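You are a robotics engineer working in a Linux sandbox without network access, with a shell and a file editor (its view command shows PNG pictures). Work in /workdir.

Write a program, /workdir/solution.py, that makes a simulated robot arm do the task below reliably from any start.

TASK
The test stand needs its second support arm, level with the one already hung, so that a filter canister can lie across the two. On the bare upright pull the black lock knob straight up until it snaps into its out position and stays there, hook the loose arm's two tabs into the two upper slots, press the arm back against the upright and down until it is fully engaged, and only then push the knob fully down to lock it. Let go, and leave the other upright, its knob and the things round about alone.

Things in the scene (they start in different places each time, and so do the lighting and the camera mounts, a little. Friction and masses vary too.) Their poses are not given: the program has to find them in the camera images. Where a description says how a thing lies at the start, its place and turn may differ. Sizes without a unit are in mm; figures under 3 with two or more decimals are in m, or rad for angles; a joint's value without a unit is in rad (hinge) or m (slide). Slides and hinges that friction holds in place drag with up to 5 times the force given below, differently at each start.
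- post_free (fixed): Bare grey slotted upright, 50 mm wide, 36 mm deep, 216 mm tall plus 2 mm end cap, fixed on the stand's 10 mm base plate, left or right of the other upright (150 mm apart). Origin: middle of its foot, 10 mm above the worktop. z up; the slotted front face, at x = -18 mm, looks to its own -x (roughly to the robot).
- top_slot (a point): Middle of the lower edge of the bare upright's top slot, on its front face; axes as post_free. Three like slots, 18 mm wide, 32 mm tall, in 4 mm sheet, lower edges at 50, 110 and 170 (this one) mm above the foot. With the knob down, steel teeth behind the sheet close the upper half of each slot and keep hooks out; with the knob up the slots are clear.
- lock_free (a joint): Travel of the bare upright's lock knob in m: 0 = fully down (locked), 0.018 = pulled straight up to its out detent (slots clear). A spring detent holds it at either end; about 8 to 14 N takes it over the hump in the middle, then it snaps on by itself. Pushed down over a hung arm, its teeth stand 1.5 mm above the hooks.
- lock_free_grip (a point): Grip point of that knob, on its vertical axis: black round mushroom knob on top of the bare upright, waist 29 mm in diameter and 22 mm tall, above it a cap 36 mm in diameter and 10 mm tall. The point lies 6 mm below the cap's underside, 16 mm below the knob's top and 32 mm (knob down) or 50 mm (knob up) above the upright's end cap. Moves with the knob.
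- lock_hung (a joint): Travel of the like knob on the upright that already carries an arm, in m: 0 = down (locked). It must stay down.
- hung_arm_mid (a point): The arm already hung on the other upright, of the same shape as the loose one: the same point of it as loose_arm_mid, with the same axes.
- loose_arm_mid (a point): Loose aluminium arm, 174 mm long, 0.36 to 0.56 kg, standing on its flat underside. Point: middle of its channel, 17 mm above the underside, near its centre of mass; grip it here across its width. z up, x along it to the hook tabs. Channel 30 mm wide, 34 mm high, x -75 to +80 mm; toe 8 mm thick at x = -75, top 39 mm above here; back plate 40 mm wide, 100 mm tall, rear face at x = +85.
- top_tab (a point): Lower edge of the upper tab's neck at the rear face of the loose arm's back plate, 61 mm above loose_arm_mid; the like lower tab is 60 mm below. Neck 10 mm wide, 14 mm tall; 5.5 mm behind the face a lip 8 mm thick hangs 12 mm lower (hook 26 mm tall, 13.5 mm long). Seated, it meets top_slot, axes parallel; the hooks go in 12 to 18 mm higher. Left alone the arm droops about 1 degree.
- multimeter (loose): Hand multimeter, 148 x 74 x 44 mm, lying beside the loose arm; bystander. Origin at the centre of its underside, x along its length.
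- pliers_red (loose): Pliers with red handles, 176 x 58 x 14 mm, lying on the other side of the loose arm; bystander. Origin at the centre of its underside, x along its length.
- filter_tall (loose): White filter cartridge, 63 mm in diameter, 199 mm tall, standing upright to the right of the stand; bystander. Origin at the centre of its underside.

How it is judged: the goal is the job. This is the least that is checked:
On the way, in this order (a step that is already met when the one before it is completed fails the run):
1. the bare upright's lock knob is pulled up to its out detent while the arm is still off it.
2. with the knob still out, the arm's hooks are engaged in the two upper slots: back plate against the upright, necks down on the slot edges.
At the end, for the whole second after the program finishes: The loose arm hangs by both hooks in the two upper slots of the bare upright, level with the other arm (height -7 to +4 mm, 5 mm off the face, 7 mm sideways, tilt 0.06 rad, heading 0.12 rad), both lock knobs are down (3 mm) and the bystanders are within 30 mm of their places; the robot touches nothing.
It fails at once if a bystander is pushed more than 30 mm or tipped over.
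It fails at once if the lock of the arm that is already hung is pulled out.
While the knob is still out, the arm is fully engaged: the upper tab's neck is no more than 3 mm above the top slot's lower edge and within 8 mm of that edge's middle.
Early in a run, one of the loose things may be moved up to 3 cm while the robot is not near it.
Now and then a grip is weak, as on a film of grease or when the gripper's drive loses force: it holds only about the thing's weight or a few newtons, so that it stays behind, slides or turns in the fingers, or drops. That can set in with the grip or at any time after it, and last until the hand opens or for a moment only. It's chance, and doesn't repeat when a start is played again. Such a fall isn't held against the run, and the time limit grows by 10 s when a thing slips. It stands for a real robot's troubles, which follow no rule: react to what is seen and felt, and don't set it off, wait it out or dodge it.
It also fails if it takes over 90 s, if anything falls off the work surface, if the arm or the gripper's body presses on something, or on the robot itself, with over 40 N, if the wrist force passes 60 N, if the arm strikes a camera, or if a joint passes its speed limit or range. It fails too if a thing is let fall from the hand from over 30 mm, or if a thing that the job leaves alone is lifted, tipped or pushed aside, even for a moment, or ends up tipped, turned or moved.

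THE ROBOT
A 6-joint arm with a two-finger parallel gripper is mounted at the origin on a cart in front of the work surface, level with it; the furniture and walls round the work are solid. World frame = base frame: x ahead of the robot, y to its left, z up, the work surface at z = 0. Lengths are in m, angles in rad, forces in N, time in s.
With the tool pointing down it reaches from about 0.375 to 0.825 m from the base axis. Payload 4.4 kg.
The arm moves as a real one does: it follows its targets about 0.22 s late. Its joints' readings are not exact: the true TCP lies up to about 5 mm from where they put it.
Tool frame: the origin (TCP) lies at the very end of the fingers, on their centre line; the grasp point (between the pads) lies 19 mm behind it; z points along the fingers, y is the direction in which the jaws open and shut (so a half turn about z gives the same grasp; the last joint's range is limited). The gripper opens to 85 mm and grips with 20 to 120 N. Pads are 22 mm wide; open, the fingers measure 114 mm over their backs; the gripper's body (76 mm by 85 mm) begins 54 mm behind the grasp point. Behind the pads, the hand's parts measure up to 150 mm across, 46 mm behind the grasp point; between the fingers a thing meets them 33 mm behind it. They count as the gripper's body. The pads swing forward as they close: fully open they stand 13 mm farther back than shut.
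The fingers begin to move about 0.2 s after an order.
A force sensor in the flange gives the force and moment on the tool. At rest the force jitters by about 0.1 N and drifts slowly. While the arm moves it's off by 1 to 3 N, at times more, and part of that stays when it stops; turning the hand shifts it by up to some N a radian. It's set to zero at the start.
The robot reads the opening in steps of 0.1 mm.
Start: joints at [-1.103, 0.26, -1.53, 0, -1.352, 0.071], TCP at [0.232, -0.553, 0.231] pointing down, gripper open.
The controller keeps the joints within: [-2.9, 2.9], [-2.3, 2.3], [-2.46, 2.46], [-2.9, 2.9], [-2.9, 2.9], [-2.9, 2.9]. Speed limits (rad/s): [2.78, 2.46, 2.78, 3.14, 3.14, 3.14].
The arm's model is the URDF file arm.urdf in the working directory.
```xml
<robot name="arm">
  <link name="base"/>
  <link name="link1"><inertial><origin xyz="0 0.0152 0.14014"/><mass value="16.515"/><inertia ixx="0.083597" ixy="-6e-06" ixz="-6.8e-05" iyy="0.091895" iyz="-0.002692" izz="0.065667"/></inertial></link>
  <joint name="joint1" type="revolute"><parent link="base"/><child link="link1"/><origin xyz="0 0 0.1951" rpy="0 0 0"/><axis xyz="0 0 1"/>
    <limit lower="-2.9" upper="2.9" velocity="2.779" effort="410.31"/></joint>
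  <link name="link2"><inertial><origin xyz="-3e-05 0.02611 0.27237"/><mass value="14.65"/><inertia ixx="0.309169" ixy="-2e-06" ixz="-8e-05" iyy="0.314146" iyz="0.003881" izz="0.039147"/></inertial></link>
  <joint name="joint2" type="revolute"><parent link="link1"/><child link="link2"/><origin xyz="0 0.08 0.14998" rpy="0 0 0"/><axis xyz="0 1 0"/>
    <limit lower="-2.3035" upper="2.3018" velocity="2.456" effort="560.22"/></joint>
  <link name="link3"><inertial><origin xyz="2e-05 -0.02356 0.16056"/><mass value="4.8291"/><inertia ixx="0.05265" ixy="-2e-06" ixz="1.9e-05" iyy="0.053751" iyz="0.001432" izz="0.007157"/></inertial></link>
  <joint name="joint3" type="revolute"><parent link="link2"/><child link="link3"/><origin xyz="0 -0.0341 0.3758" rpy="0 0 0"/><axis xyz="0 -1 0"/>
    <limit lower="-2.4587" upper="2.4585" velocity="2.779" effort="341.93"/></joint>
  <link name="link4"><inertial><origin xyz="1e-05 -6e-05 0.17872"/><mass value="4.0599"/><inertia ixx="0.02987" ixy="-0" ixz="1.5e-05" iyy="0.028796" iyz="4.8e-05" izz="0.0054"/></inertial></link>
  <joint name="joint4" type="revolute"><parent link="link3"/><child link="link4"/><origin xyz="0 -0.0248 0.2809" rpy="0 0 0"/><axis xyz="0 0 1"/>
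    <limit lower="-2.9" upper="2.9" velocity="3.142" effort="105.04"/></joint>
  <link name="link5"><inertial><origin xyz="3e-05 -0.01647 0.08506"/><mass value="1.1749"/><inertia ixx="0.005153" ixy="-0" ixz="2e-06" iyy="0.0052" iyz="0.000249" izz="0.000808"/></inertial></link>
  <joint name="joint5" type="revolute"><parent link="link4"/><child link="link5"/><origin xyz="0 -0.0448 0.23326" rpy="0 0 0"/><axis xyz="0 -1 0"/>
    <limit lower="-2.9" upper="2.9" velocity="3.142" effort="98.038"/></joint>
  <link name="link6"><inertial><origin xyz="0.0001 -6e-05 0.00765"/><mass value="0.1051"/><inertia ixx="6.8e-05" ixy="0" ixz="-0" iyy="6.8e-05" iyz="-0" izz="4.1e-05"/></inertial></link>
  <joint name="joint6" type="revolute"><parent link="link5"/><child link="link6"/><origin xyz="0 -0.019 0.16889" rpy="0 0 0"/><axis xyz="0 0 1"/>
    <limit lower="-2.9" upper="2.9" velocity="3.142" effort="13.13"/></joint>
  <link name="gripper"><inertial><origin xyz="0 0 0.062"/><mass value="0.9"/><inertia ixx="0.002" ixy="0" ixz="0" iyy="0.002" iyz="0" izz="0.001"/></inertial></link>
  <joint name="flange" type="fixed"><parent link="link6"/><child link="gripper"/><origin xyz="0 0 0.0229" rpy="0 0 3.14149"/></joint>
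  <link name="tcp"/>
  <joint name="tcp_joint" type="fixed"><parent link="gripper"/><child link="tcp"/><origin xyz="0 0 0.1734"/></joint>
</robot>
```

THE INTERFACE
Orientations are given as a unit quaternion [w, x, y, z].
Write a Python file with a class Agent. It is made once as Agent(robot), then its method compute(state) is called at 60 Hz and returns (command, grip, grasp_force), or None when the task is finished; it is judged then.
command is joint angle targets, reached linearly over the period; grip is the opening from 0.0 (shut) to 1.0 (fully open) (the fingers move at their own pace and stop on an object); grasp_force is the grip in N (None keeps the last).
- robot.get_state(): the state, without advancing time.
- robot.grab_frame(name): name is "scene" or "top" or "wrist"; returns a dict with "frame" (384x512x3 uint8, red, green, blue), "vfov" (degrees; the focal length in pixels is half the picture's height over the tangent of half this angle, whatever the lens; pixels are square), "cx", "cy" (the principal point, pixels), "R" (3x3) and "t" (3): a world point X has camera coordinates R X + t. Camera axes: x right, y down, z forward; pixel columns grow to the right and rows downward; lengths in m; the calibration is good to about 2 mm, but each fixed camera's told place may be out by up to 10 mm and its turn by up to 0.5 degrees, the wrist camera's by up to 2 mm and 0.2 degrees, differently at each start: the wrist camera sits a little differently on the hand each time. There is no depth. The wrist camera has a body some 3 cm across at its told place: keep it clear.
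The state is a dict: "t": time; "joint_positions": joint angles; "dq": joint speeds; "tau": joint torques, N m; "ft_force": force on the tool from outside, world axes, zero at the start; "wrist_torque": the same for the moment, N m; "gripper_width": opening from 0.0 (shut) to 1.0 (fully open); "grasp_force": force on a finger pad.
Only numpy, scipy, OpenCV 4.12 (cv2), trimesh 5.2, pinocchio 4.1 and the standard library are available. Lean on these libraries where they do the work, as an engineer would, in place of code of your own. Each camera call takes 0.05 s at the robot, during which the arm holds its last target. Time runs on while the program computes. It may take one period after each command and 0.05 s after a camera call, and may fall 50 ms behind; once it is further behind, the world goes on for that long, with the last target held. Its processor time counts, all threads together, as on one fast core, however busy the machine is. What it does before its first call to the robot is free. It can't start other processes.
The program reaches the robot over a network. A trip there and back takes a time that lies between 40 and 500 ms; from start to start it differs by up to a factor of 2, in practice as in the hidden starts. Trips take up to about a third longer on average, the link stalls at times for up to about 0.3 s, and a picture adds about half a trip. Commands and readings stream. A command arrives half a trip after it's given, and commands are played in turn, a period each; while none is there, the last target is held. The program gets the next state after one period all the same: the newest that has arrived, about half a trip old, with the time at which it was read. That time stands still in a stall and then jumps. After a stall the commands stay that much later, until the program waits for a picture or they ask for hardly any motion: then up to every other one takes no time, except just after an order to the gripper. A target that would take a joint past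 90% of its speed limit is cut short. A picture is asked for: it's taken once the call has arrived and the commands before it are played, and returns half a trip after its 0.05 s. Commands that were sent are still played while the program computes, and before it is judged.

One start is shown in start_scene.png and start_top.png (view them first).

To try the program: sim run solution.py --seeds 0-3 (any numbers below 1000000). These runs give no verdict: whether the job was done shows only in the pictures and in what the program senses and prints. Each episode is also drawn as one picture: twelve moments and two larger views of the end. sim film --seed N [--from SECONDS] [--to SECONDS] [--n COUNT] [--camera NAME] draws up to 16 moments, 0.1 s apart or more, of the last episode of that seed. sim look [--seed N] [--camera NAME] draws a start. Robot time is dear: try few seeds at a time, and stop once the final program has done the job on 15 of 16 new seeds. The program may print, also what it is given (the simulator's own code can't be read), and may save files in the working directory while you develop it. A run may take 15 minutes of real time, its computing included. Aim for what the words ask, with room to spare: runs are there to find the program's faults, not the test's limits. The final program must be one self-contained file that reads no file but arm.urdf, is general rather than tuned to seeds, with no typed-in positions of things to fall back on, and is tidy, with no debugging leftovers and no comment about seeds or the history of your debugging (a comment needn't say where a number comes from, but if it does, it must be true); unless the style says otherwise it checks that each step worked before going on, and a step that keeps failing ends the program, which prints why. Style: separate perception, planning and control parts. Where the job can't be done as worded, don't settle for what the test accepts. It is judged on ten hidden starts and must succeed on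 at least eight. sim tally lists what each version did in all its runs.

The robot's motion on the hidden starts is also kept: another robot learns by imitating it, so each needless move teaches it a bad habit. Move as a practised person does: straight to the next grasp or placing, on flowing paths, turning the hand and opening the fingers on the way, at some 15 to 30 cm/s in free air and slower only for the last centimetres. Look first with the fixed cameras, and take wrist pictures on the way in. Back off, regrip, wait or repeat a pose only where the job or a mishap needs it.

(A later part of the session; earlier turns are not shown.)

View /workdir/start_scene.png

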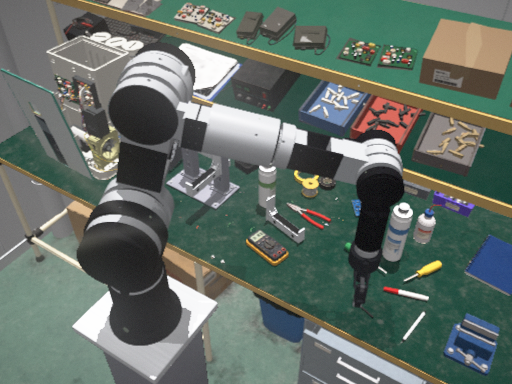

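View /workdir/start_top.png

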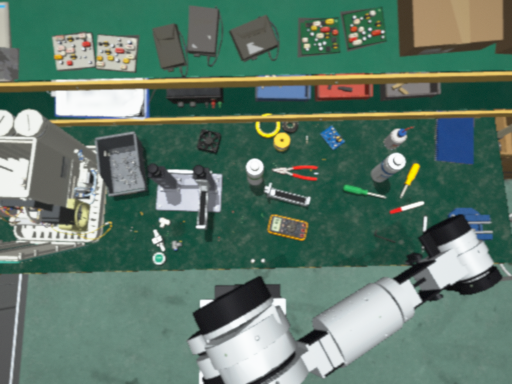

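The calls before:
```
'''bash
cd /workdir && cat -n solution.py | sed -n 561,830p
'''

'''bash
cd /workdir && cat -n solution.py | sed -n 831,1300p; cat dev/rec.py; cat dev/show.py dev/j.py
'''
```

```text
   561	        """The hold that needs the least turning (the planned one if it still serves), and None; or, if no hold serves
   562	        both for picking and for hooking, one for picking and the pose in which to set the arm down so that one does."""
   563	        arm, reaches = self.world.arm, self.kinematics.reaches
   564	        if planned is not None and self.can_hook(planned) and reaches(self.carrying(arm, planned)):
   565	            return planned, None
   566	        holds = self.holds()
   567	        hooking = [hold for hold in holds if self.can_hook(hold, 0.05)]
   568	        options = [(self.carrying(arm, hold), hold) for hold in hooking]
   569	        options = [(abs(pick[3] - hand[3]) + abs(self.hooking(hold)[3] - pick[3]), hold) for pick, hold in options if reaches(pick, 0.05)]
   570	        if options:
   571	            return min(options, key=lambda option: option[0])[1], None
   572	        for turn in (0.15, -0.15, 0.3, -0.3, 0.45, -0.45, 0.8, -0.8, 1.3, -1.3):
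   573	            if any(reaches(self.carrying(arm * placed(yaw=turn), hold), 0.1) for hold in hooking):
   574	                for hold in holds:
   575	                    if all(reaches(self.carrying(arm * placed(yaw=a), hold)) for a in np.linspace(0, turn, 5)):
   576	                        return hold, arm * placed(yaw=turn)
   577	        raise Failure("the loose arm lies where the hand cannot take it")
   578	
   579	    def lookouts(self, lost_at):
   580	        """High poses from which to search for a fallen arm: above the place where it was lost, then to either side."""
   581	        bearing, radius = np.arctan2(lost_at[1], lost_at[0]), np.clip(np.hypot(*lost_at[:2]), 0.42, 0.5)
   582	        return [hand_at((radius * np.cos(b), radius * np.sin(b), 0.33), b, 0.2) for b in bearing + np.array([0, 0.4, -0.4])]
   583	
   584	    def clearance(self, poses, hold, arm_pose):
   585	        """For each pose, the least distance from the hand and its load to the things round about."""
   586	        spheres = HAND_SPHERES
   587	        if hold is not None:
   588	            spheres = np.vstack([spheres, np.c_[apply(hold, ARM_SPHERES[:, :3]), ARM_SPHERES[:, 3]]])
   589	        points = poses[:, None, :3] + np.einsum("pij,sj->psi", hand_rotations(poses), spheres[:, :3])
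   590	        stand = self.world.stand
   591	        blocks = [(stand * placed(y=side * POST_OFFSET), (-20, -27, 0), (20, 27, 294)) for side in (1, -1)]
   592	        for frame in (stand * seat(-self.world.side), arm_pose):
   593	            if frame is not None:
   594	                blocks += [(frame, (-75, -15, -17), (-68, 15, 41)), (frame, (-75, -15, -17), (80, 15, 18)),
   595	                           (frame, (70, -20, -17), (98, 20, 83))]
   596	        gaps = []
   597	        for frame, low, high in blocks:
   598	            local = apply(frame.inverse(), points)
   599	            gaps.append(np.linalg.norm(local - np.clip(local, np.multiply(low, MM), np.multiply(high, MM)), axis=2))
   600	        for centre in self.world.filters:
   601	            radial = np.linalg.norm(points[..., :2] - centre, axis=2)
   602	            gaps.append(np.hypot(np.maximum(radial - 0.04, 0), np.maximum(points[..., 2] - 0.2, 0)))
   603	        return (np.min(gaps, 0) - spheres[:, 3]).min(1)
   604	
   605	    def transfer(self, start, goal, arrive=np.zeros(5), hold=None, arm_pose=None, rise=0.03):
   606	        """The shortest clear cubic curve that leaves `start` upwards and comes to `goal` from the side `arrive`."""
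   607	        s = np.linspace(0, 1, 33)[:, None]
   608	        bernstein = np.hstack([(1 - s) ** 3, 3 * s * (1 - s) ** 2, 3 * s ** 2 * (1 - s), s ** 3])
   609	        middle = (start + goal)[:2]
   610	        to_base = np.append(-middle / np.linalg.norm(middle), (0, 0, 0))
   611	        curves = []
   612	        for first, last, swerve in itertools.product((0, 0.05, 0.11, 0.18, 0.28), (0, 0.04, 0.09, 0.16, 0.25), (0, 0.06, 0.12, -0.06)):
   613	            handles = [start + (rise + first) * UP + swerve * to_base, goal + arrive + last * UP + swerve / 2 * to_base]
   614	            curve = bernstein @ np.array([start, *handles, goal])
   615	            run = np.r_[0, np.cumsum(np.linalg.norm(np.diff(curve[:, :3], axis=0), axis=1))]
   616	            curve[:, 3:] = start[3:] + np.clip(run / (0.9 * run[-1]), 0, 1)[:, None] * (goal - start)[3:]
   617	            curves.append((run, curve))
   618	        curves.sort(key=lambda pair: pair[0][-1])
   619	        best, least_lack = None, np.inf
   620	        for run, curve in curves:
   621	            gaps = self.clearance(curve, hold, arm_pose)
   622	            wanted = np.minimum(0.025, np.minimum(gaps[0] - 0.005 + 0.1 * run, gaps[-1] - 0.005 + 0.1 * (run[-1] - run)))
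   623	            lack = (wanted - gaps).max()
   624	            if lack < least_lack - 0.002 and all(self.kinematics.reaches(pose, 0.01) for pose in curve[3:-1:4]):
   625	                best, least_lack = curve, lack
   626	            if least_lack <= 0.002:
   627	                break
   628	        if least_lack > 0.02:
   629	            raise Failure("found no clear path for the hand")
   630	        return best
   631	
   632	
   633	# ---------------------------------------------------------------------------------------------
   634	# Control. Methods that take time are generators of commands, one per period.
   635	# ---------------------------------------------------------------------------------------------
   636	
   637	FREE_SPEED = 0.27
   638	TURN_RATE = 1.4
   639	LIGHT_PRESSURE = 9.0
   640	JOINT_FRICTION = np.array([20, 30, 28, 6.3, 6.6, 0.7])  # N m
   641	STICK_ANGLE = 0.004  # the lead of a joint's target that makes up its friction, rad
   642	
   643	
   644	class Dropped(Exception):
   645	    """The arm has left the fingers before it was hung."""
   646	
   647	
   648	class BadHold(Exception):
   649	    """The arm is still in the fingers, but cannot be hung as it is held."""
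   650	
   651	
   652	class Controller:
   653	    """Plays a queue of hand poses through a smoothing window, and watches force and grip."""
   654	
   655	    WINDOW = np.hanning(22)[1:-1] / np.hanning(22).sum()
   656	
   657	    def __init__(self, robot, kinematics):
   658	        self.robot, self.kinematics = robot, kinematics
   659	        self.state = robot.get_state()
   660	        self.joints = np.array(self.state["joint_positions"], float)
   661	        self.queue = deque()
   662	        self.recent = deque(maxlen=len(self.WINDOW))
   663	        self.forces = deque(maxlen=8)
   664	        self.lead, self.wanted_lead = np.zeros(6), np.zeros(6)
   665	        self.opening, self.grip_force, self.holding = FULL_OPENING, 40.0, False
   666	        self.halt(self.hand())
   667	
   668	    def sense(self, state):
   669	        self.state = state
   670	        self.forces.append(np.array(state["ft_force"], float))
   671	
   672	    def frame(self):
   673	        return self.kinematics.forward(np.array(self.state["joint_positions"], float))
   674	
   675	    def hand(self):
   676	        return hand_pose(self.frame())
   677	
   678	    def width(self):
   679	        return self.state["gripper_width"] * FULL_OPENING
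   680	
   681	    def goal(self):
   682	        return (self.queue or self.recent)[-1].copy()
   683	
   684	    def picture(self, name):
   685	        shot = self.robot.grab_frame(name)
   686	        self.sense(self.robot.get_state())
   687	        return shot
   688	
   689	    def halt(self, pose):
   690	        self.queue.clear()
   691	        self.recent.extend([pose] * len(self.WINDOW))
   692	
   693	    def add(self, poses, speed):
   694	        """Queue a straight move to a pose, or a curve through several; a fast one eases off at its end."""
   695	        poses = np.vstack([self.goal(), poses])
   696	        steps = np.diff(poses, axis=0)
   697	        lengths = np.linalg.norm(steps[:, :3], axis=1)
   698	        speeds = np.minimum(speed, 0.07 + 3 * np.cumsum(lengths[::-1])[::-1])
   699	        durations = np.maximum(lengths / speeds, np.abs(steps[:, 3:]).max(1) / TURN_RATE)
   700	        times = np.r_[0, np.cumsum(durations + 1e-9)]
   701	        ticks = np.linspace(0, times[-1], max(1, round(times[-1] / PERIOD)) + 1)[1:]
   702	        self.queue.extend(np.stack([np.interp(ticks, times, axis) for axis in poses.T], 1))
   703	
   704	    def steer(self, goal):
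   705	        """Bend the queued motion so that it ends at a corrected goal."""
   706	        change = goal - self.goal()
   707	        ticks = 1 + int(max(np.linalg.norm(change[:3]) / 0.1, np.abs(change[3:]).max() / 0.7) / PERIOD)
   708	        poses = list(self.queue) + [self.goal()] * max(0, ticks - len(self.queue))
   709	        self.queue = deque(pose + change * min(1, (k + 1) / ticks) for k, pose in enumerate(poses))
   710	
   711	    def tick(self):
   712	        self.recent.append(self.queue.popleft() if self.queue else self.recent[-1])
   713	        self.joints = self.kinematics.inverse(self.target(), self.joints)
   714	        self.lead += np.clip(self.wanted_lead - self.lead, -0.001, 0.001)
   715	        yield self.command()
   716	        if self.holding and self.width() < 22 * MM:
   717	            self.holding = False
   718	            raise Dropped
   719	
   720	    def until(self, condition, timeout=np.inf):
   721	        """Go on until the condition holds (True) or the queue has been empty for `timeout` (False)."""
   722	        idle = 0
   723	        while not condition():
   724	            if idle > timeout:
   725	                return False
   726	            read_at = self.state["t"]
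   727	            yield from self.tick()
   728	            if not self.queue and self.state["t"] > read_at:
   729	                idle += PERIOD
   730	        return True
   731	
   732	    def play(self):
   733	        yield from self.until(lambda: not self.queue)
   734	
   735	    def approach(self, distance):
   736	        """Go on until the hand itself is within a distance of the queue's end."""
   737	        goal = self.goal()
   738	        yield from self.until(lambda: np.linalg.norm(self.hand()[:3] - goal[:3]) < distance, 1.5)
   739	
   740	    def force(self):
   741	        return np.mean(self.forces, 0)
   742	
   743	    def push(self, direction, end, speed, limit, zero, lean=None):
   744	        """Play the queue, then go on at `speed`, until the hand passes the pose `end` (False) or is
   745	        resisted by `limit` newtons (True). In contact the joints stick, so the target may have to lead.
   746	
   747	        `zero` is the force reading out of contact. With `lean`, a direction, the hand keeps a light
   748	        pressure that way. The target waits while no new reading arrives.
   749	        """
   750	        stamps, self.peak = deque(maxlen=4), 0.0
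   751	        while (end - self.hand()) @ direction > 0:
   752	            load = zero - self.forces[-1]
   753	            self.peak = max(self.peak, load @ direction[:3])
   754	            if load @ direction[:3] > limit or np.linalg.norm(load) > 45 or (self.target() - end) @ direction > 20 * MM:
   755	                self.stop(direction)
   756	                return True
   757	            stamps.append(self.state["t"])
   758	            if len(stamps) == stamps.maxlen and stamps[0] == stamps[-1]:
   759	                yield self.command()
   760	                continue
   761	            if not self.queue:
   762	                self.queue.append(self.goal() + direction * speed * PERIOD)
   763	            if lean is not None:
   764	                self.shift(lean * np.clip(0.15 * (LIGHT_PRESSURE - load @ lean[:3]), -4, 1.5) * MM * PERIOD)
   765	            yield from self.tick()
   766	        return False
   767	
   768	    def take_up_friction(self, direction):
   769	        """In contact the servo keeps pushing each joint the way it last went: lead those that must turn back."""
   770	        pushing = np.clip((self.state["tau"] - self.kinematics.gravity(self.joints)) / JOINT_FRICTION, -1, 1)
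   771	        here, there = (self.kinematics.inverse(self.target() + way * direction, self.joints) for way in (0, 10 * MM))
   772	        travel = there - here
   773	        self.wanted_lead = STICK_ANGLE * (np.clip(travel / 0.002, -1, 1) - pushing) * (np.abs(travel) > 0.0005)
   774	
   775	    def stop(self, direction):
   776	        """Take the target back to where the hand has got to along a direction."""
   777	        self.halt(self.target() - direction * ((self.target() - self.hand()) @ direction))
   778	
   779	    def target(self):
   780	        return self.WINDOW @ np.array(self.recent)
   781	
   782	    def shift(self, change):
   783	        self.queue = deque(pose + change for pose in self.queue)
   784	        self.recent.extend([pose + change for pose in self.recent])
   785	
   786	    def command(self):
   787	        return self.joints + self.lead, self.opening / FULL_OPENING, self.grip_force
   788	
   789	    def grip(self, force, size):
   790	        """Shut the fingers, gently as they meet a thing of the given size; return the width at which they stop."""
   791	        self.opening, self.grip_force = size + 5 * MM, force
   792	        readings = deque(maxlen=5)
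   793	
   794	        def stopped():
   795	            self.opening = max(0.0, self.opening - 0.06 * PERIOD)
   796	            if not readings or self.state["t"] > readings[-1][0]:
   797	                readings.append((self.state["t"], self.width()))
   798	            return len(readings) == 5 and self.width() < size + MM and readings[0][1] - self.width() < 0.3 * MM
   799	
   800	        yield from self.until(stopped, 2.0)
   801	        self.opening = 0.0
   802	        return self.width()
   803	
   804	    def release(self, opening):
   805	        self.holding, self.opening = False, opening
   806	        yield from self.until(lambda: self.width() > opening - 12 * MM, 2.0)
   807	        self.wanted_lead = np.zeros(6)
   808	
   809	
   810	# ---------------------------------------------------------------------------------------------
   811	# The job
   812	# ---------------------------------------------------------------------------------------------
   813	
   814	class Job:
   815	    OPENING = 54 * MM
   816	
   817	    def __init__(self, robot):
   818	        kinematics = Kinematics()
   819	        self.world = Perception()
   820	        self.plan = Planner(kinematics, self.world)
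   821	        self.control = Controller(robot, kinematics)
   822	        self.hold = self.hold_as_picked = self.seen_as_picked = self.first_place = None
   823	
   824	    def run(self):
   825	        self.survey()
   826	        yield from self.pull_knob()
   827	        yield from self.hang_arm()
   828	        yield from self.press_knob()
   829	        print("Done: the arm is hung and locked.")
   830
```

```text
   831	    def look(self):
   832	        return self.world.wrist_view(self.control.picture("wrist"), self.control.width())
   833	
   834	    def survey(self):
   835	        self.world.calibrate_wrist(self.control.picture("wrist"), self.control.frame())
   836	        for _ in range(3):
   837	            view = View(self.control.picture("top"))
   838	            if self.world.find_stand(view) and self.world.find_arm(view):
   839	                self.world.find_filters(view)
   840	                return
   841	        raise Failure("the top camera does not show the stand and the loose arm")
   842	
   843	    def pull_knob(self):
   844	        control, plan, world = self.control, self.plan, self.world
   845	        above = 38 * MM * UP
   846	        control.add(plan.transfer(control.goal(), plan.knob_grasp() + above, along(world.stand, -0.12, 0, 0.04)), FREE_SPEED)
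   847	        for distance in (0.08, 0.02, 0.003):
   848	            yield from control.approach(distance)
   849	            if world.track_stand(self.look()[0], 0):
   850	                break
   851	        else:
   852	            raise Failure("the wrist camera does not show the stand")
   853	        grasp = plan.knob_grasp()
   854	        control.steer(grasp + above)
   855	        control.opening = self.OPENING
   856	        travel = 0.0
   857	        for force in (22, 22, 30, 40):
   858	            control.add(grasp + (travel - 3 * MM) * UP, 0.1)
   859	            yield from control.approach(7 * MM)
   860	            # Turning the joints upwards before the fingers touch spares the pull their dead travel.
   861	            control.add(grasp + (travel + 2 * MM) * UP, 0.025)
   862	            yield from control.play()
   863	            zero = control.force()
   864	            yield from control.grip(force, 36 * MM)
   865	            out = control.hand() + (KNOB_TRAVEL - travel) * UP
   866	            print('KNOBGRIP', control.force() - zero, (control.goal() - control.hand())[2] * 1000)
   867	            control.add(control.goal() + max(0, (out - control.goal())[2] - MM) * UP, 0.035)
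   868	            if not (yield from control.push(UP, out - 7 * MM * UP, 0.008, 30, zero)):
   869	                print('PULL', control.peak, (control.target() - control.hand())[2] * 1000)
   870	                felt = yield from control.push(UP, out - 0.5 * MM * UP, 0.006, 14, zero)
   871	                print('PULL2', felt, control.peak, (control.target() - control.hand())[2] * 1000, (control.hand() - out)[2] * 1000)
   872	            control.stop(UP)
   873	            yield from control.release(self.OPENING)
   874	            travel = world.knob_travel(self.look()[0])
   875	            print('KNOB', travel)
   876	            if travel is None:
   877	                raise Failure("the wrist camera does not show the lock knob")
   878	            if travel > KNOB_TRAVEL - 3 * MM:
   879	                return
   880	            print(f"The knob is only {travel / MM:.0f} mm out; gripping it again.")
   881	        raise Failure("the lock knob does not come up")
   882	
   883	    def hang_arm(self):
   884	        control, plan, world = self.control, self.plan, self.world
   885	        view = View(control.picture("top"))
   886	        world.find_arm(view)
   887	        world.find_filters(view)
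   888	        control.add(control.goal() + 30 * MM * UP, 0.15)
   889	        for _ in range(5):
   890	            try:
   891	                turned = yield from self.pick()
   892	                if turned is not None:
   893	                    print("The last joint cannot turn far enough; setting the arm down turned.")
   894	                    yield from self.set_down(turned)
   895	                    continue
   896	                try:
   897	                    yield from self.carry()
   898	                    yield from self.hook()
   899	                except BadHold as trouble:
   900	                    print(f"Setting the arm down to grip it again: {trouble}.", control.state['t'])
   901	                    yield from self.set_down(self.first_place)
   902	                    continue
   903	                if (yield from self.let_go()):
   904	                    return
   905	                print("The arm did not stay on the upright.")
   906	            except Dropped:
   907	                print("The arm has left the fingers.", control.state['t'])
   908	                control.halt(control.target())
   909	                if (yield from self.let_go()):
   910	                    return
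   911	            yield from self.find_fallen_arm()
   912	        raise Failure("the arm could not be hung in five tries")
   913	
   914	    def pick(self):
   915	        """Grip the standing arm. Returns None, or the pose it must first be turned to on the worktop."""
   916	        control, plan, world = self.control, self.plan, self.world
   917	        above = 50 * MM * UP
   918	        hold, turned = plan.choose_hold(control.goal())
   919	        for distance in (0.11, 0.04, 0.01, 0.01):
   920	            hover = plan.carrying(world.arm, hold) + above
   921	            if np.abs(hover - control.goal()).max() > MM:
   922	                control.add(plan.transfer(control.goal(), hover, 0.08 * UP, arm_pose=world.arm), FREE_SPEED)
   923	            yield from control.approach(distance)
   924	            if world.track_arm(self.look()[0]):
   925	                hold, turned = plan.choose_hold(hover, hold)
   926	                grasp = plan.carrying(world.arm, hold)
   927	                if abs(grasp[3] - hover[3]) < 0.3:
   928	                    break
   929	        else:
   930	            raise Failure("the wrist camera does not show the loose arm")
   931	        control.steer(grasp + above)
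   932	        control.add(grasp, 0.12)
   933	        yield from control.approach(8 * MM)
   934	        zero = control.force()
   935	        width = yield from control.grip(75, 30 * MM)
   936	        print('ARMGRIP', control.force() - zero, width, 'A' if hold.rotation[0, 0] < 0 else 'B')
   937	        view, hand = self.look()
   938	        seen = world.arm_near(view, hand * hold)
   939	        if seen is None or abs(width - 30 * MM) > 5 * MM:
   940	            raise Dropped
   941	        self.hold = self.hold_as_picked = hold * in_jaw_plane(hold.actInv(hand.actInv(world.arm)))
   942	        self.seen_as_picked, self.hold_is_known = hand.actInv(seen), True
   943	        self.first_place = self.first_place or world.arm
   944	        if not world.arm_has_fallen:
   945	            world.worktop = (hand * self.hold).translation[2] - ARM_MID_HEIGHT
   946	        print('TABLE', world.worktop * 1000, (world.stand * seat(world.side)).translation[2] * 1000 - 119)
   947	        control.holding = True
   948	        return turned
   949	
   950	    def check_hold(self):
   951	        """Look at the held arm and allow for any slip; return how far its hooks have moved in the hand."""
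   952	        view, hand = self.look()
   953	        seen = self.world.arm_near(view, hand * self.seen_as_picked * self.hold_as_picked.actInv(self.hold))
   954	        self.hold_is_known = seen is not None
   955	        if seen is None:
   956	            raise BadHold("it is not where it should be in the fingers")
   957	        slip = in_jaw_plane(self.seen_as_picked.actInv(hand.actInv(seen)))
   958	        slide, turn = np.linalg.norm(slip.translation), np.linalg.norm(pin.log3(slip.rotation))
   959	        print('SLIP', slip.translation * 1000, pin.log3(slip.rotation)[1])
   960	        if slide > 2 * MM or turn > 0.02:
   961	            self.hold = self.hold_as_picked * slip
   962	        return slide, turn
   963	
   964	    def aim(self):
   965	        """Check the hold and bend the queued motion to end in line with the slots."""
   966	        slide, turn = self.check_hold()
   967	        if slide > 10 * MM or turn > 0.08 or not self.plan.can_hook(self.hold):
   968	            raise BadHold("it has slipped in the fingers")
   969	        self.control.steer(self.plan.hooking(self.hold, self.plan.STANDOFF))
   970	
   971	    def carry(self):
   972	        control, plan, world = self.control, self.plan, self.world
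   973	        control.add(control.goal() + 45 * MM * UP, 0.15)
   974	        control.add(plan.transfer(control.goal(), plan.hooking(self.hold, plan.STANDOFF), along(world.stand, -0.04), self.hold), FREE_SPEED)
   975	        yield from control.approach(0.05)
   976	        self.aim()
   977	
   978	    def hook(self):
   979	        """Put the hooks through the slots and press the arm back and down; try a little aside if they are blocked."""
   980	        control, plan, world = self.control, self.plan, self.world
   981	        inward = along(world.stand, 1)
   982	
   983	        def gap():
   984	            return (plan.hooking(self.hold) - control.hand()) @ inward
   985	
   986	        for y, z in ((0, 0), (0, -3), (0, 3), (3.5, 0), (-3.5, 0)):
   987	            entry = plan.hooking(self.hold) + along(world.stand, 0, y * MM, z * MM)
   988	            control.add(entry - (HOOK_LENGTH + 8 * MM) * inward, 0.05)
   989	            control.add(entry - 3 * MM * inward, 0.018)
   990	            yield from control.until(lambda: gap() < HOOK_LENGTH + 6 * MM, 1)
   991	            zero = control.force()
   992	            if not (yield from control.push(inward, entry + 10 * MM * inward, 0.008, 6, zero)):
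   993	                self.check_hold()
   994	            print('TOUCH', gap() * 1000)
   995	            if gap() < HOOK_LENGTH / 2 and (yield from self.press_down(zero)):
   996	                return
   997	            print("The hooks did not engage; backing off.")
   998	            control.add(control.goal() + (entry - control.goal())[2] * UP, 0.02)
   999	            yield from control.until(lambda: control.hand()[2] > entry[2] - 2 * MM, 1)
  1000	            control.add(plan.hooking(self.hold, plan.STANDOFF), 0.06)
  1001	            yield from control.approach(10 * MM)
  1002	            self.aim()
  1003	        raise BadHold("its hooks do not go into the slots")
  1004	
  1005	    def press_down(self, zero):
  1006	        """With the back plate on the upright, press the necks onto the slots' edges. Returns whether they got there."""
  1007	        control, plan, world = self.control, self.plan, self.world
  1008	        inward = along(world.stand, 1)
  1009	        seated = plan.hooking(self.hold, lift=0)
  1010	        control.shift(0.5 * MM * inward)
  1011	        control.take_up_friction(-UP)
  1012	        control.add(control.goal() - (control.goal()[2] - seated[2] - 1.5 * MM) * UP, 0.02)
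  1013	        felt = yield from control.push(-UP, seated - 7 * MM * UP, 0.005, 11, zero, inward)
  1014	        control.shift(2 * MM * UP)
  1015	        print('DOWN', felt, (control.hand() - seated)[2] * 1000, control.force() - zero)
  1016	        slide, _ = self.check_hold()
  1017	        error = plan.seated().actInv(control.frame() * self.hold)
  1018	        height = (apply(error, plan.HOOKS) - plan.HOOKS)[2]
  1019	        print('HEIGHT', height * 1000)
  1020	        if abs(height) < 6 * MM and (felt or slide > 3 * MM):
  1021	            return True
  1022	        control.wanted_lead = np.zeros(6)
  1023	        return False
  1024	
  1025	    def let_go(self):
  1026	        """Open the hand and start upwards; return whether the arm is seen hanging on the upright."""
  1027	        control, plan = self.control, self.plan
  1028	        yield from control.release(self.OPENING)
  1029	        start, seated = control.goal(), plan.seated()
  1030	        control.add(start + 40 * MM * UP, 0.15)
  1031	        if np.linalg.norm(start[:3] - seated.translation) > 0.05:
  1032	            return False
  1033	        control.add(plan.transfer(control.goal(), plan.knob_press(start) + (KNOB_TRAVEL + 15 * MM) * UP, 0.03 * UP, arm_pose=seated), FREE_SPEED)
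  1034	        for rise in (0.02, 0.07):
  1035	            yield from control.until(lambda: control.hand()[2] > start[2] + rise, 1)
  1036	            seen = self.world.arm_near(self.look()[0], seated)
  1037	            if seen is not None:
  1038	                error = seated.actInv(seen)
  1039	                print('SEATED', error.translation * 1000, pin.rpy.matrixToRpy(error.rotation))
  1040	                if np.all(np.abs(error.translation) < (9 * MM, 6 * MM, 7 * MM)) and np.linalg.norm(pin.log3(error.rotation)) < 0.09:
  1041	                    return True
  1042	        control.halt(control.target())
  1043	        return False
  1044	
  1045	    def set_down(self, place):
  1046	        """Stand the held arm on the worktop, open the hand and raise it."""
  1047	        control, plan, world = self.control, self.plan, self.world
  1048	        place = placed(*place.translation[:2], world.worktop + ARM_MID_HEIGHT, heading(place))
  1049	        low = plan.carrying(place, self.hold_as_picked)
  1050	        lowest = min(apply(hand_frame(low) * self.hold, corners)[:, 2].min() for corners, _ in arm_solids())
  1051	        low += (max(world.worktop - lowest, 0) + 2 * MM) * UP
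  1052	        if np.linalg.norm((low - control.goal())[:2]) < 0.03:
  1053	            control.add(control.goal() + 20 * MM * UP, 0.1)
  1054	            control.add(low + 20 * MM * UP, 0.1)
  1055	        else:
  1056	            control.add(plan.transfer(control.goal(), low + 60 * MM * UP, 0.06 * UP, self.hold), FREE_SPEED)
  1057	            yield from control.approach(20 * MM)
  1058	        control.add(low + (5 if self.hold_is_known else 35) * MM * UP, 0.08)
  1059	        yield from control.approach(4 * MM)
  1060	        yield from control.push(-UP, low, 0.006, 7, control.force())
  1061	        control.stop(UP)
  1062	        world.arm, world.arm_has_fallen = place, False
  1063	        yield from control.release(self.OPENING)
  1064	        control.add(control.goal() + 110 * MM * UP, 0.2)
  1065	        yield from control.approach(15 * MM)
  1066	        if not world.track_arm(self.look()[0]):
  1067	            raise Dropped
  1068	
  1069	    def find_fallen_arm(self):
  1070	        """Rise above the place where the arm was lost and look for it."""
  1071	        control, plan, world = self.control, self.plan, self.world
  1072	        lost_at = control.hand()
  1073	        if np.linalg.norm(lost_at[:2] - world.arm.translation[:2]) < 0.08:
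  1074	            control.add(control.goal() + 70 * MM * UP, 0.2)
  1075	            yield from control.approach(15 * MM)
  1076	            if world.track_arm(self.look()[0]):
  1077	                return
  1078	        world.arm_has_fallen = True
  1079	        for lookout in plan.lookouts(lost_at):
  1080	            control.add(plan.transfer(control.goal(), lookout), FREE_SPEED)
  1081	            yield from control.approach(10 * MM)
  1082	            found = world.find_fallen_arm(self.look()[0], lookout[:3])
  1083	            if found is not None:
  1084	                if found.rotation[2, 2] < 0.9:
  1085	                    raise Failure("the arm has fallen on its side, and the hand cannot stand it up")
  1086	                world.arm = found
  1087	                return
  1088	        raise Failure("the fallen arm is not to be seen")
  1089	
  1090	    def press_knob(self):
  1091	        """Push the knob down with the shut fingertips; the hand is already on its way to it."""
  1092	        control, plan = self.control, self.plan
  1093	        press = plan.knob_press(control.goal())
  1094	        control.opening = 0.0
  1095	        for _ in range(2):
  1096	            control.add(press + (KNOB_TRAVEL + 3 * MM) * UP, 0.08)
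  1097	            control.add(press + 3.5 * MM * UP, 0.035)
  1098	            yield from control.approach(KNOB_TRAVEL + 6 * MM)
  1099	            zero = control.force()
  1100	            felt = ((yield from control.push(-UP, press + 7 * MM * UP, 0.006, 26, zero))
  1101	                    or (yield from control.push(-UP, press - 8 * MM * UP, 0.006, 7, zero)))
  1102	            height = (control.hand() - press)[2]
  1103	            print('PRESS', felt, height * 1000)
  1104	            control.add(control.goal() + 50 * MM * UP, 0.15)
  1105	            yield from control.approach(10 * MM)
  1106	            if felt and height < 4.5 * MM:
  1107	                return
  1108	        raise Failure("the lock knob does not go fully down")
  1109	
  1110	
  1111	class Agent:
  1112	    def __init__(self, robot):
  1113	        self.job = Job(robot)
  1114	        self.commands = self.job.run()
  1115	
  1116	    def compute(self, state):
  1117	        self.job.control.sense(state)
  1118	        try:
  1119	            return next(self.commands, None)
  1120	        except Failure as failure:
  1121	            print(f"Stopped: {failure}.")
  1122	            return None
"""Development harness: runs solution.py and records states, commands, pictures and fits."""
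import sys,pickle,os,time,hashlib,importlib.util
import numpy as np
np.set_printoptions(precision=3,suppress=True,linewidth=200)
spec=importlib.util.spec_from_file_location('solution','/workdir/solution.py');S=importlib.util.module_from_spec(spec);spec.loader.exec_module(S)
class Tap:
    def __init__(s,r): s.r=r;s.f=None;s.pend=[]
    def put(s,*x):
        if s.f: pickle.dump(x,s.f);s.f.flush()
        else: s.pend.append(x)
    def get_state(s): return s.r.get_state()
    def grab_frame(s,n):
        f=s.r.grab_frame(n)
        if s.f is None and n=='top':
            tag=hashlib.md5(np.round(f['t'],5).tobytes()).hexdigest()[:5];print('log',tag)
            s.f=open(f'/workdir/data/run_{tag}.pkl','wb')
            for x in s.pend: s.put(*x)
        s.put('pic',n,f,s.r.get_state());return f
_ref=S.refine
class Agent:
    def __init__(s,r):
        s.tap=Tap(r)
        def refine(model,view,*a,**k):
            f=_ref(model,view,*a,**k);s.tap.put('fit',f.pose.homogeneous,f.quality,f.count,model.outline(view,f.pose).pixels);return f
        S.refine=refine
        s.a=S.Agent(s.tap)
    def compute(s,st):
        t=time.process_time();c=s.a.compute(st);g=s.a.commands;names=[]
        while g is not None and getattr(g,'gi_code',None): names.append(g.gi_code.co_name);g=g.gi_yieldfrom
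        s.tap.put('tick',st,c,'/'.join(names[1:-1]),time.process_time()-t);return c
import sys,pickle;sys.path.insert(0,'/workdir')
from solution import *
np.set_printoptions(precision=3,suppress=True,linewidth=220)
def load(tag):
    f=open(f'/workdir/data/run_{tag}.pkl','rb');L=[]
    while 1:
        try:L.append(pickle.load(f))
        except Exception:return L
if __name__=='__main__':
    L=load(sys.argv[1]);K=Kinematics();ims=[];last=None;k=0
    t0,t1,step=(float(sys.argv[2]),float(sys.argv[3]),int(sys.argv[4])) if len(sys.argv)>2 else (0,0,1)
    for e in L:
        if e[0]=='pic':
            print('  PIC',len(ims),e[1],e[3]['t']);ims.append(cv2.resize(e[2]['frame'],None,fx=1.5,fy=1.5));best=-1;raw=ims[-1].copy()
        elif e[0]=='fit':
            P=pin.SE3(e[1]);print('     fit',P.translation,pin.rpy.matrixToRpy(P.rotation),round(e[2],2),e[3])
            if e[2]>best:
                best=e[2];ims[-1]=raw.copy()
                for q in e[4]:cv2.circle(ims[-1],(int(q[0]*1.5+.75),int(q[1]*1.5+.75)),1,(255,0,255),-1)
        elif e[2] is not None:
            st=e[1];k+=1
            if e[3]!=last or (t0<=st['t']<=t1 and k%step==0) or e[4]>.03:
                h=hand_pose(K.forward(st['joint_positions']));c=hand_pose(K.forward(e[2][0]))
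                print('%.2f'%st['t'],e[3],h,((c-h)[:3]*1000).round(1),'F',st['ft_force'].round(1),'M',st['wrist_torque'].round(2),'w %.1f g %.0f'%(st['gripper_width']*85,st['grasp_force']),'cpu %.0f'%(e[4]*1000))
            last=e[3]
    ims=ims[:15];ims+=[0*ims[0]]*(-len(ims)%3)
    cv2.imwrite('/workdir/pics/m.png',np.vstack([np.hstack(ims[i:i+3]) for i in range(0,len(ims),3)])[...,::-1])
from show import *
K=Kinematics()
L=[e for e in load(sys.argv[1]) if e[0]=='tick' and e[2] is not None]
for e in L[::int(sys.argv[4])]:
    st=e[1]
    if float(sys.argv[2])<st['t']<float(sys.argv[3]):
        q=st['joint_positions'];g=pin.computeGeneralizedGravity(K.model,K.data,q).copy()
        print('%.2f'%st['t'],(hand_pose(K.forward(q))[:3]*1000).round(1),((hand_pose(K.forward(e[2][0]))-hand_pose(K.forward(q)))[:3]*1000).round(1),'e',((e[2][0]-q)*1000).round(1),'tau',(st['tau']-g).round(1),'F',st['ft_force'].round(0),'w%.0f'%(st['gripper_width']*85))
```

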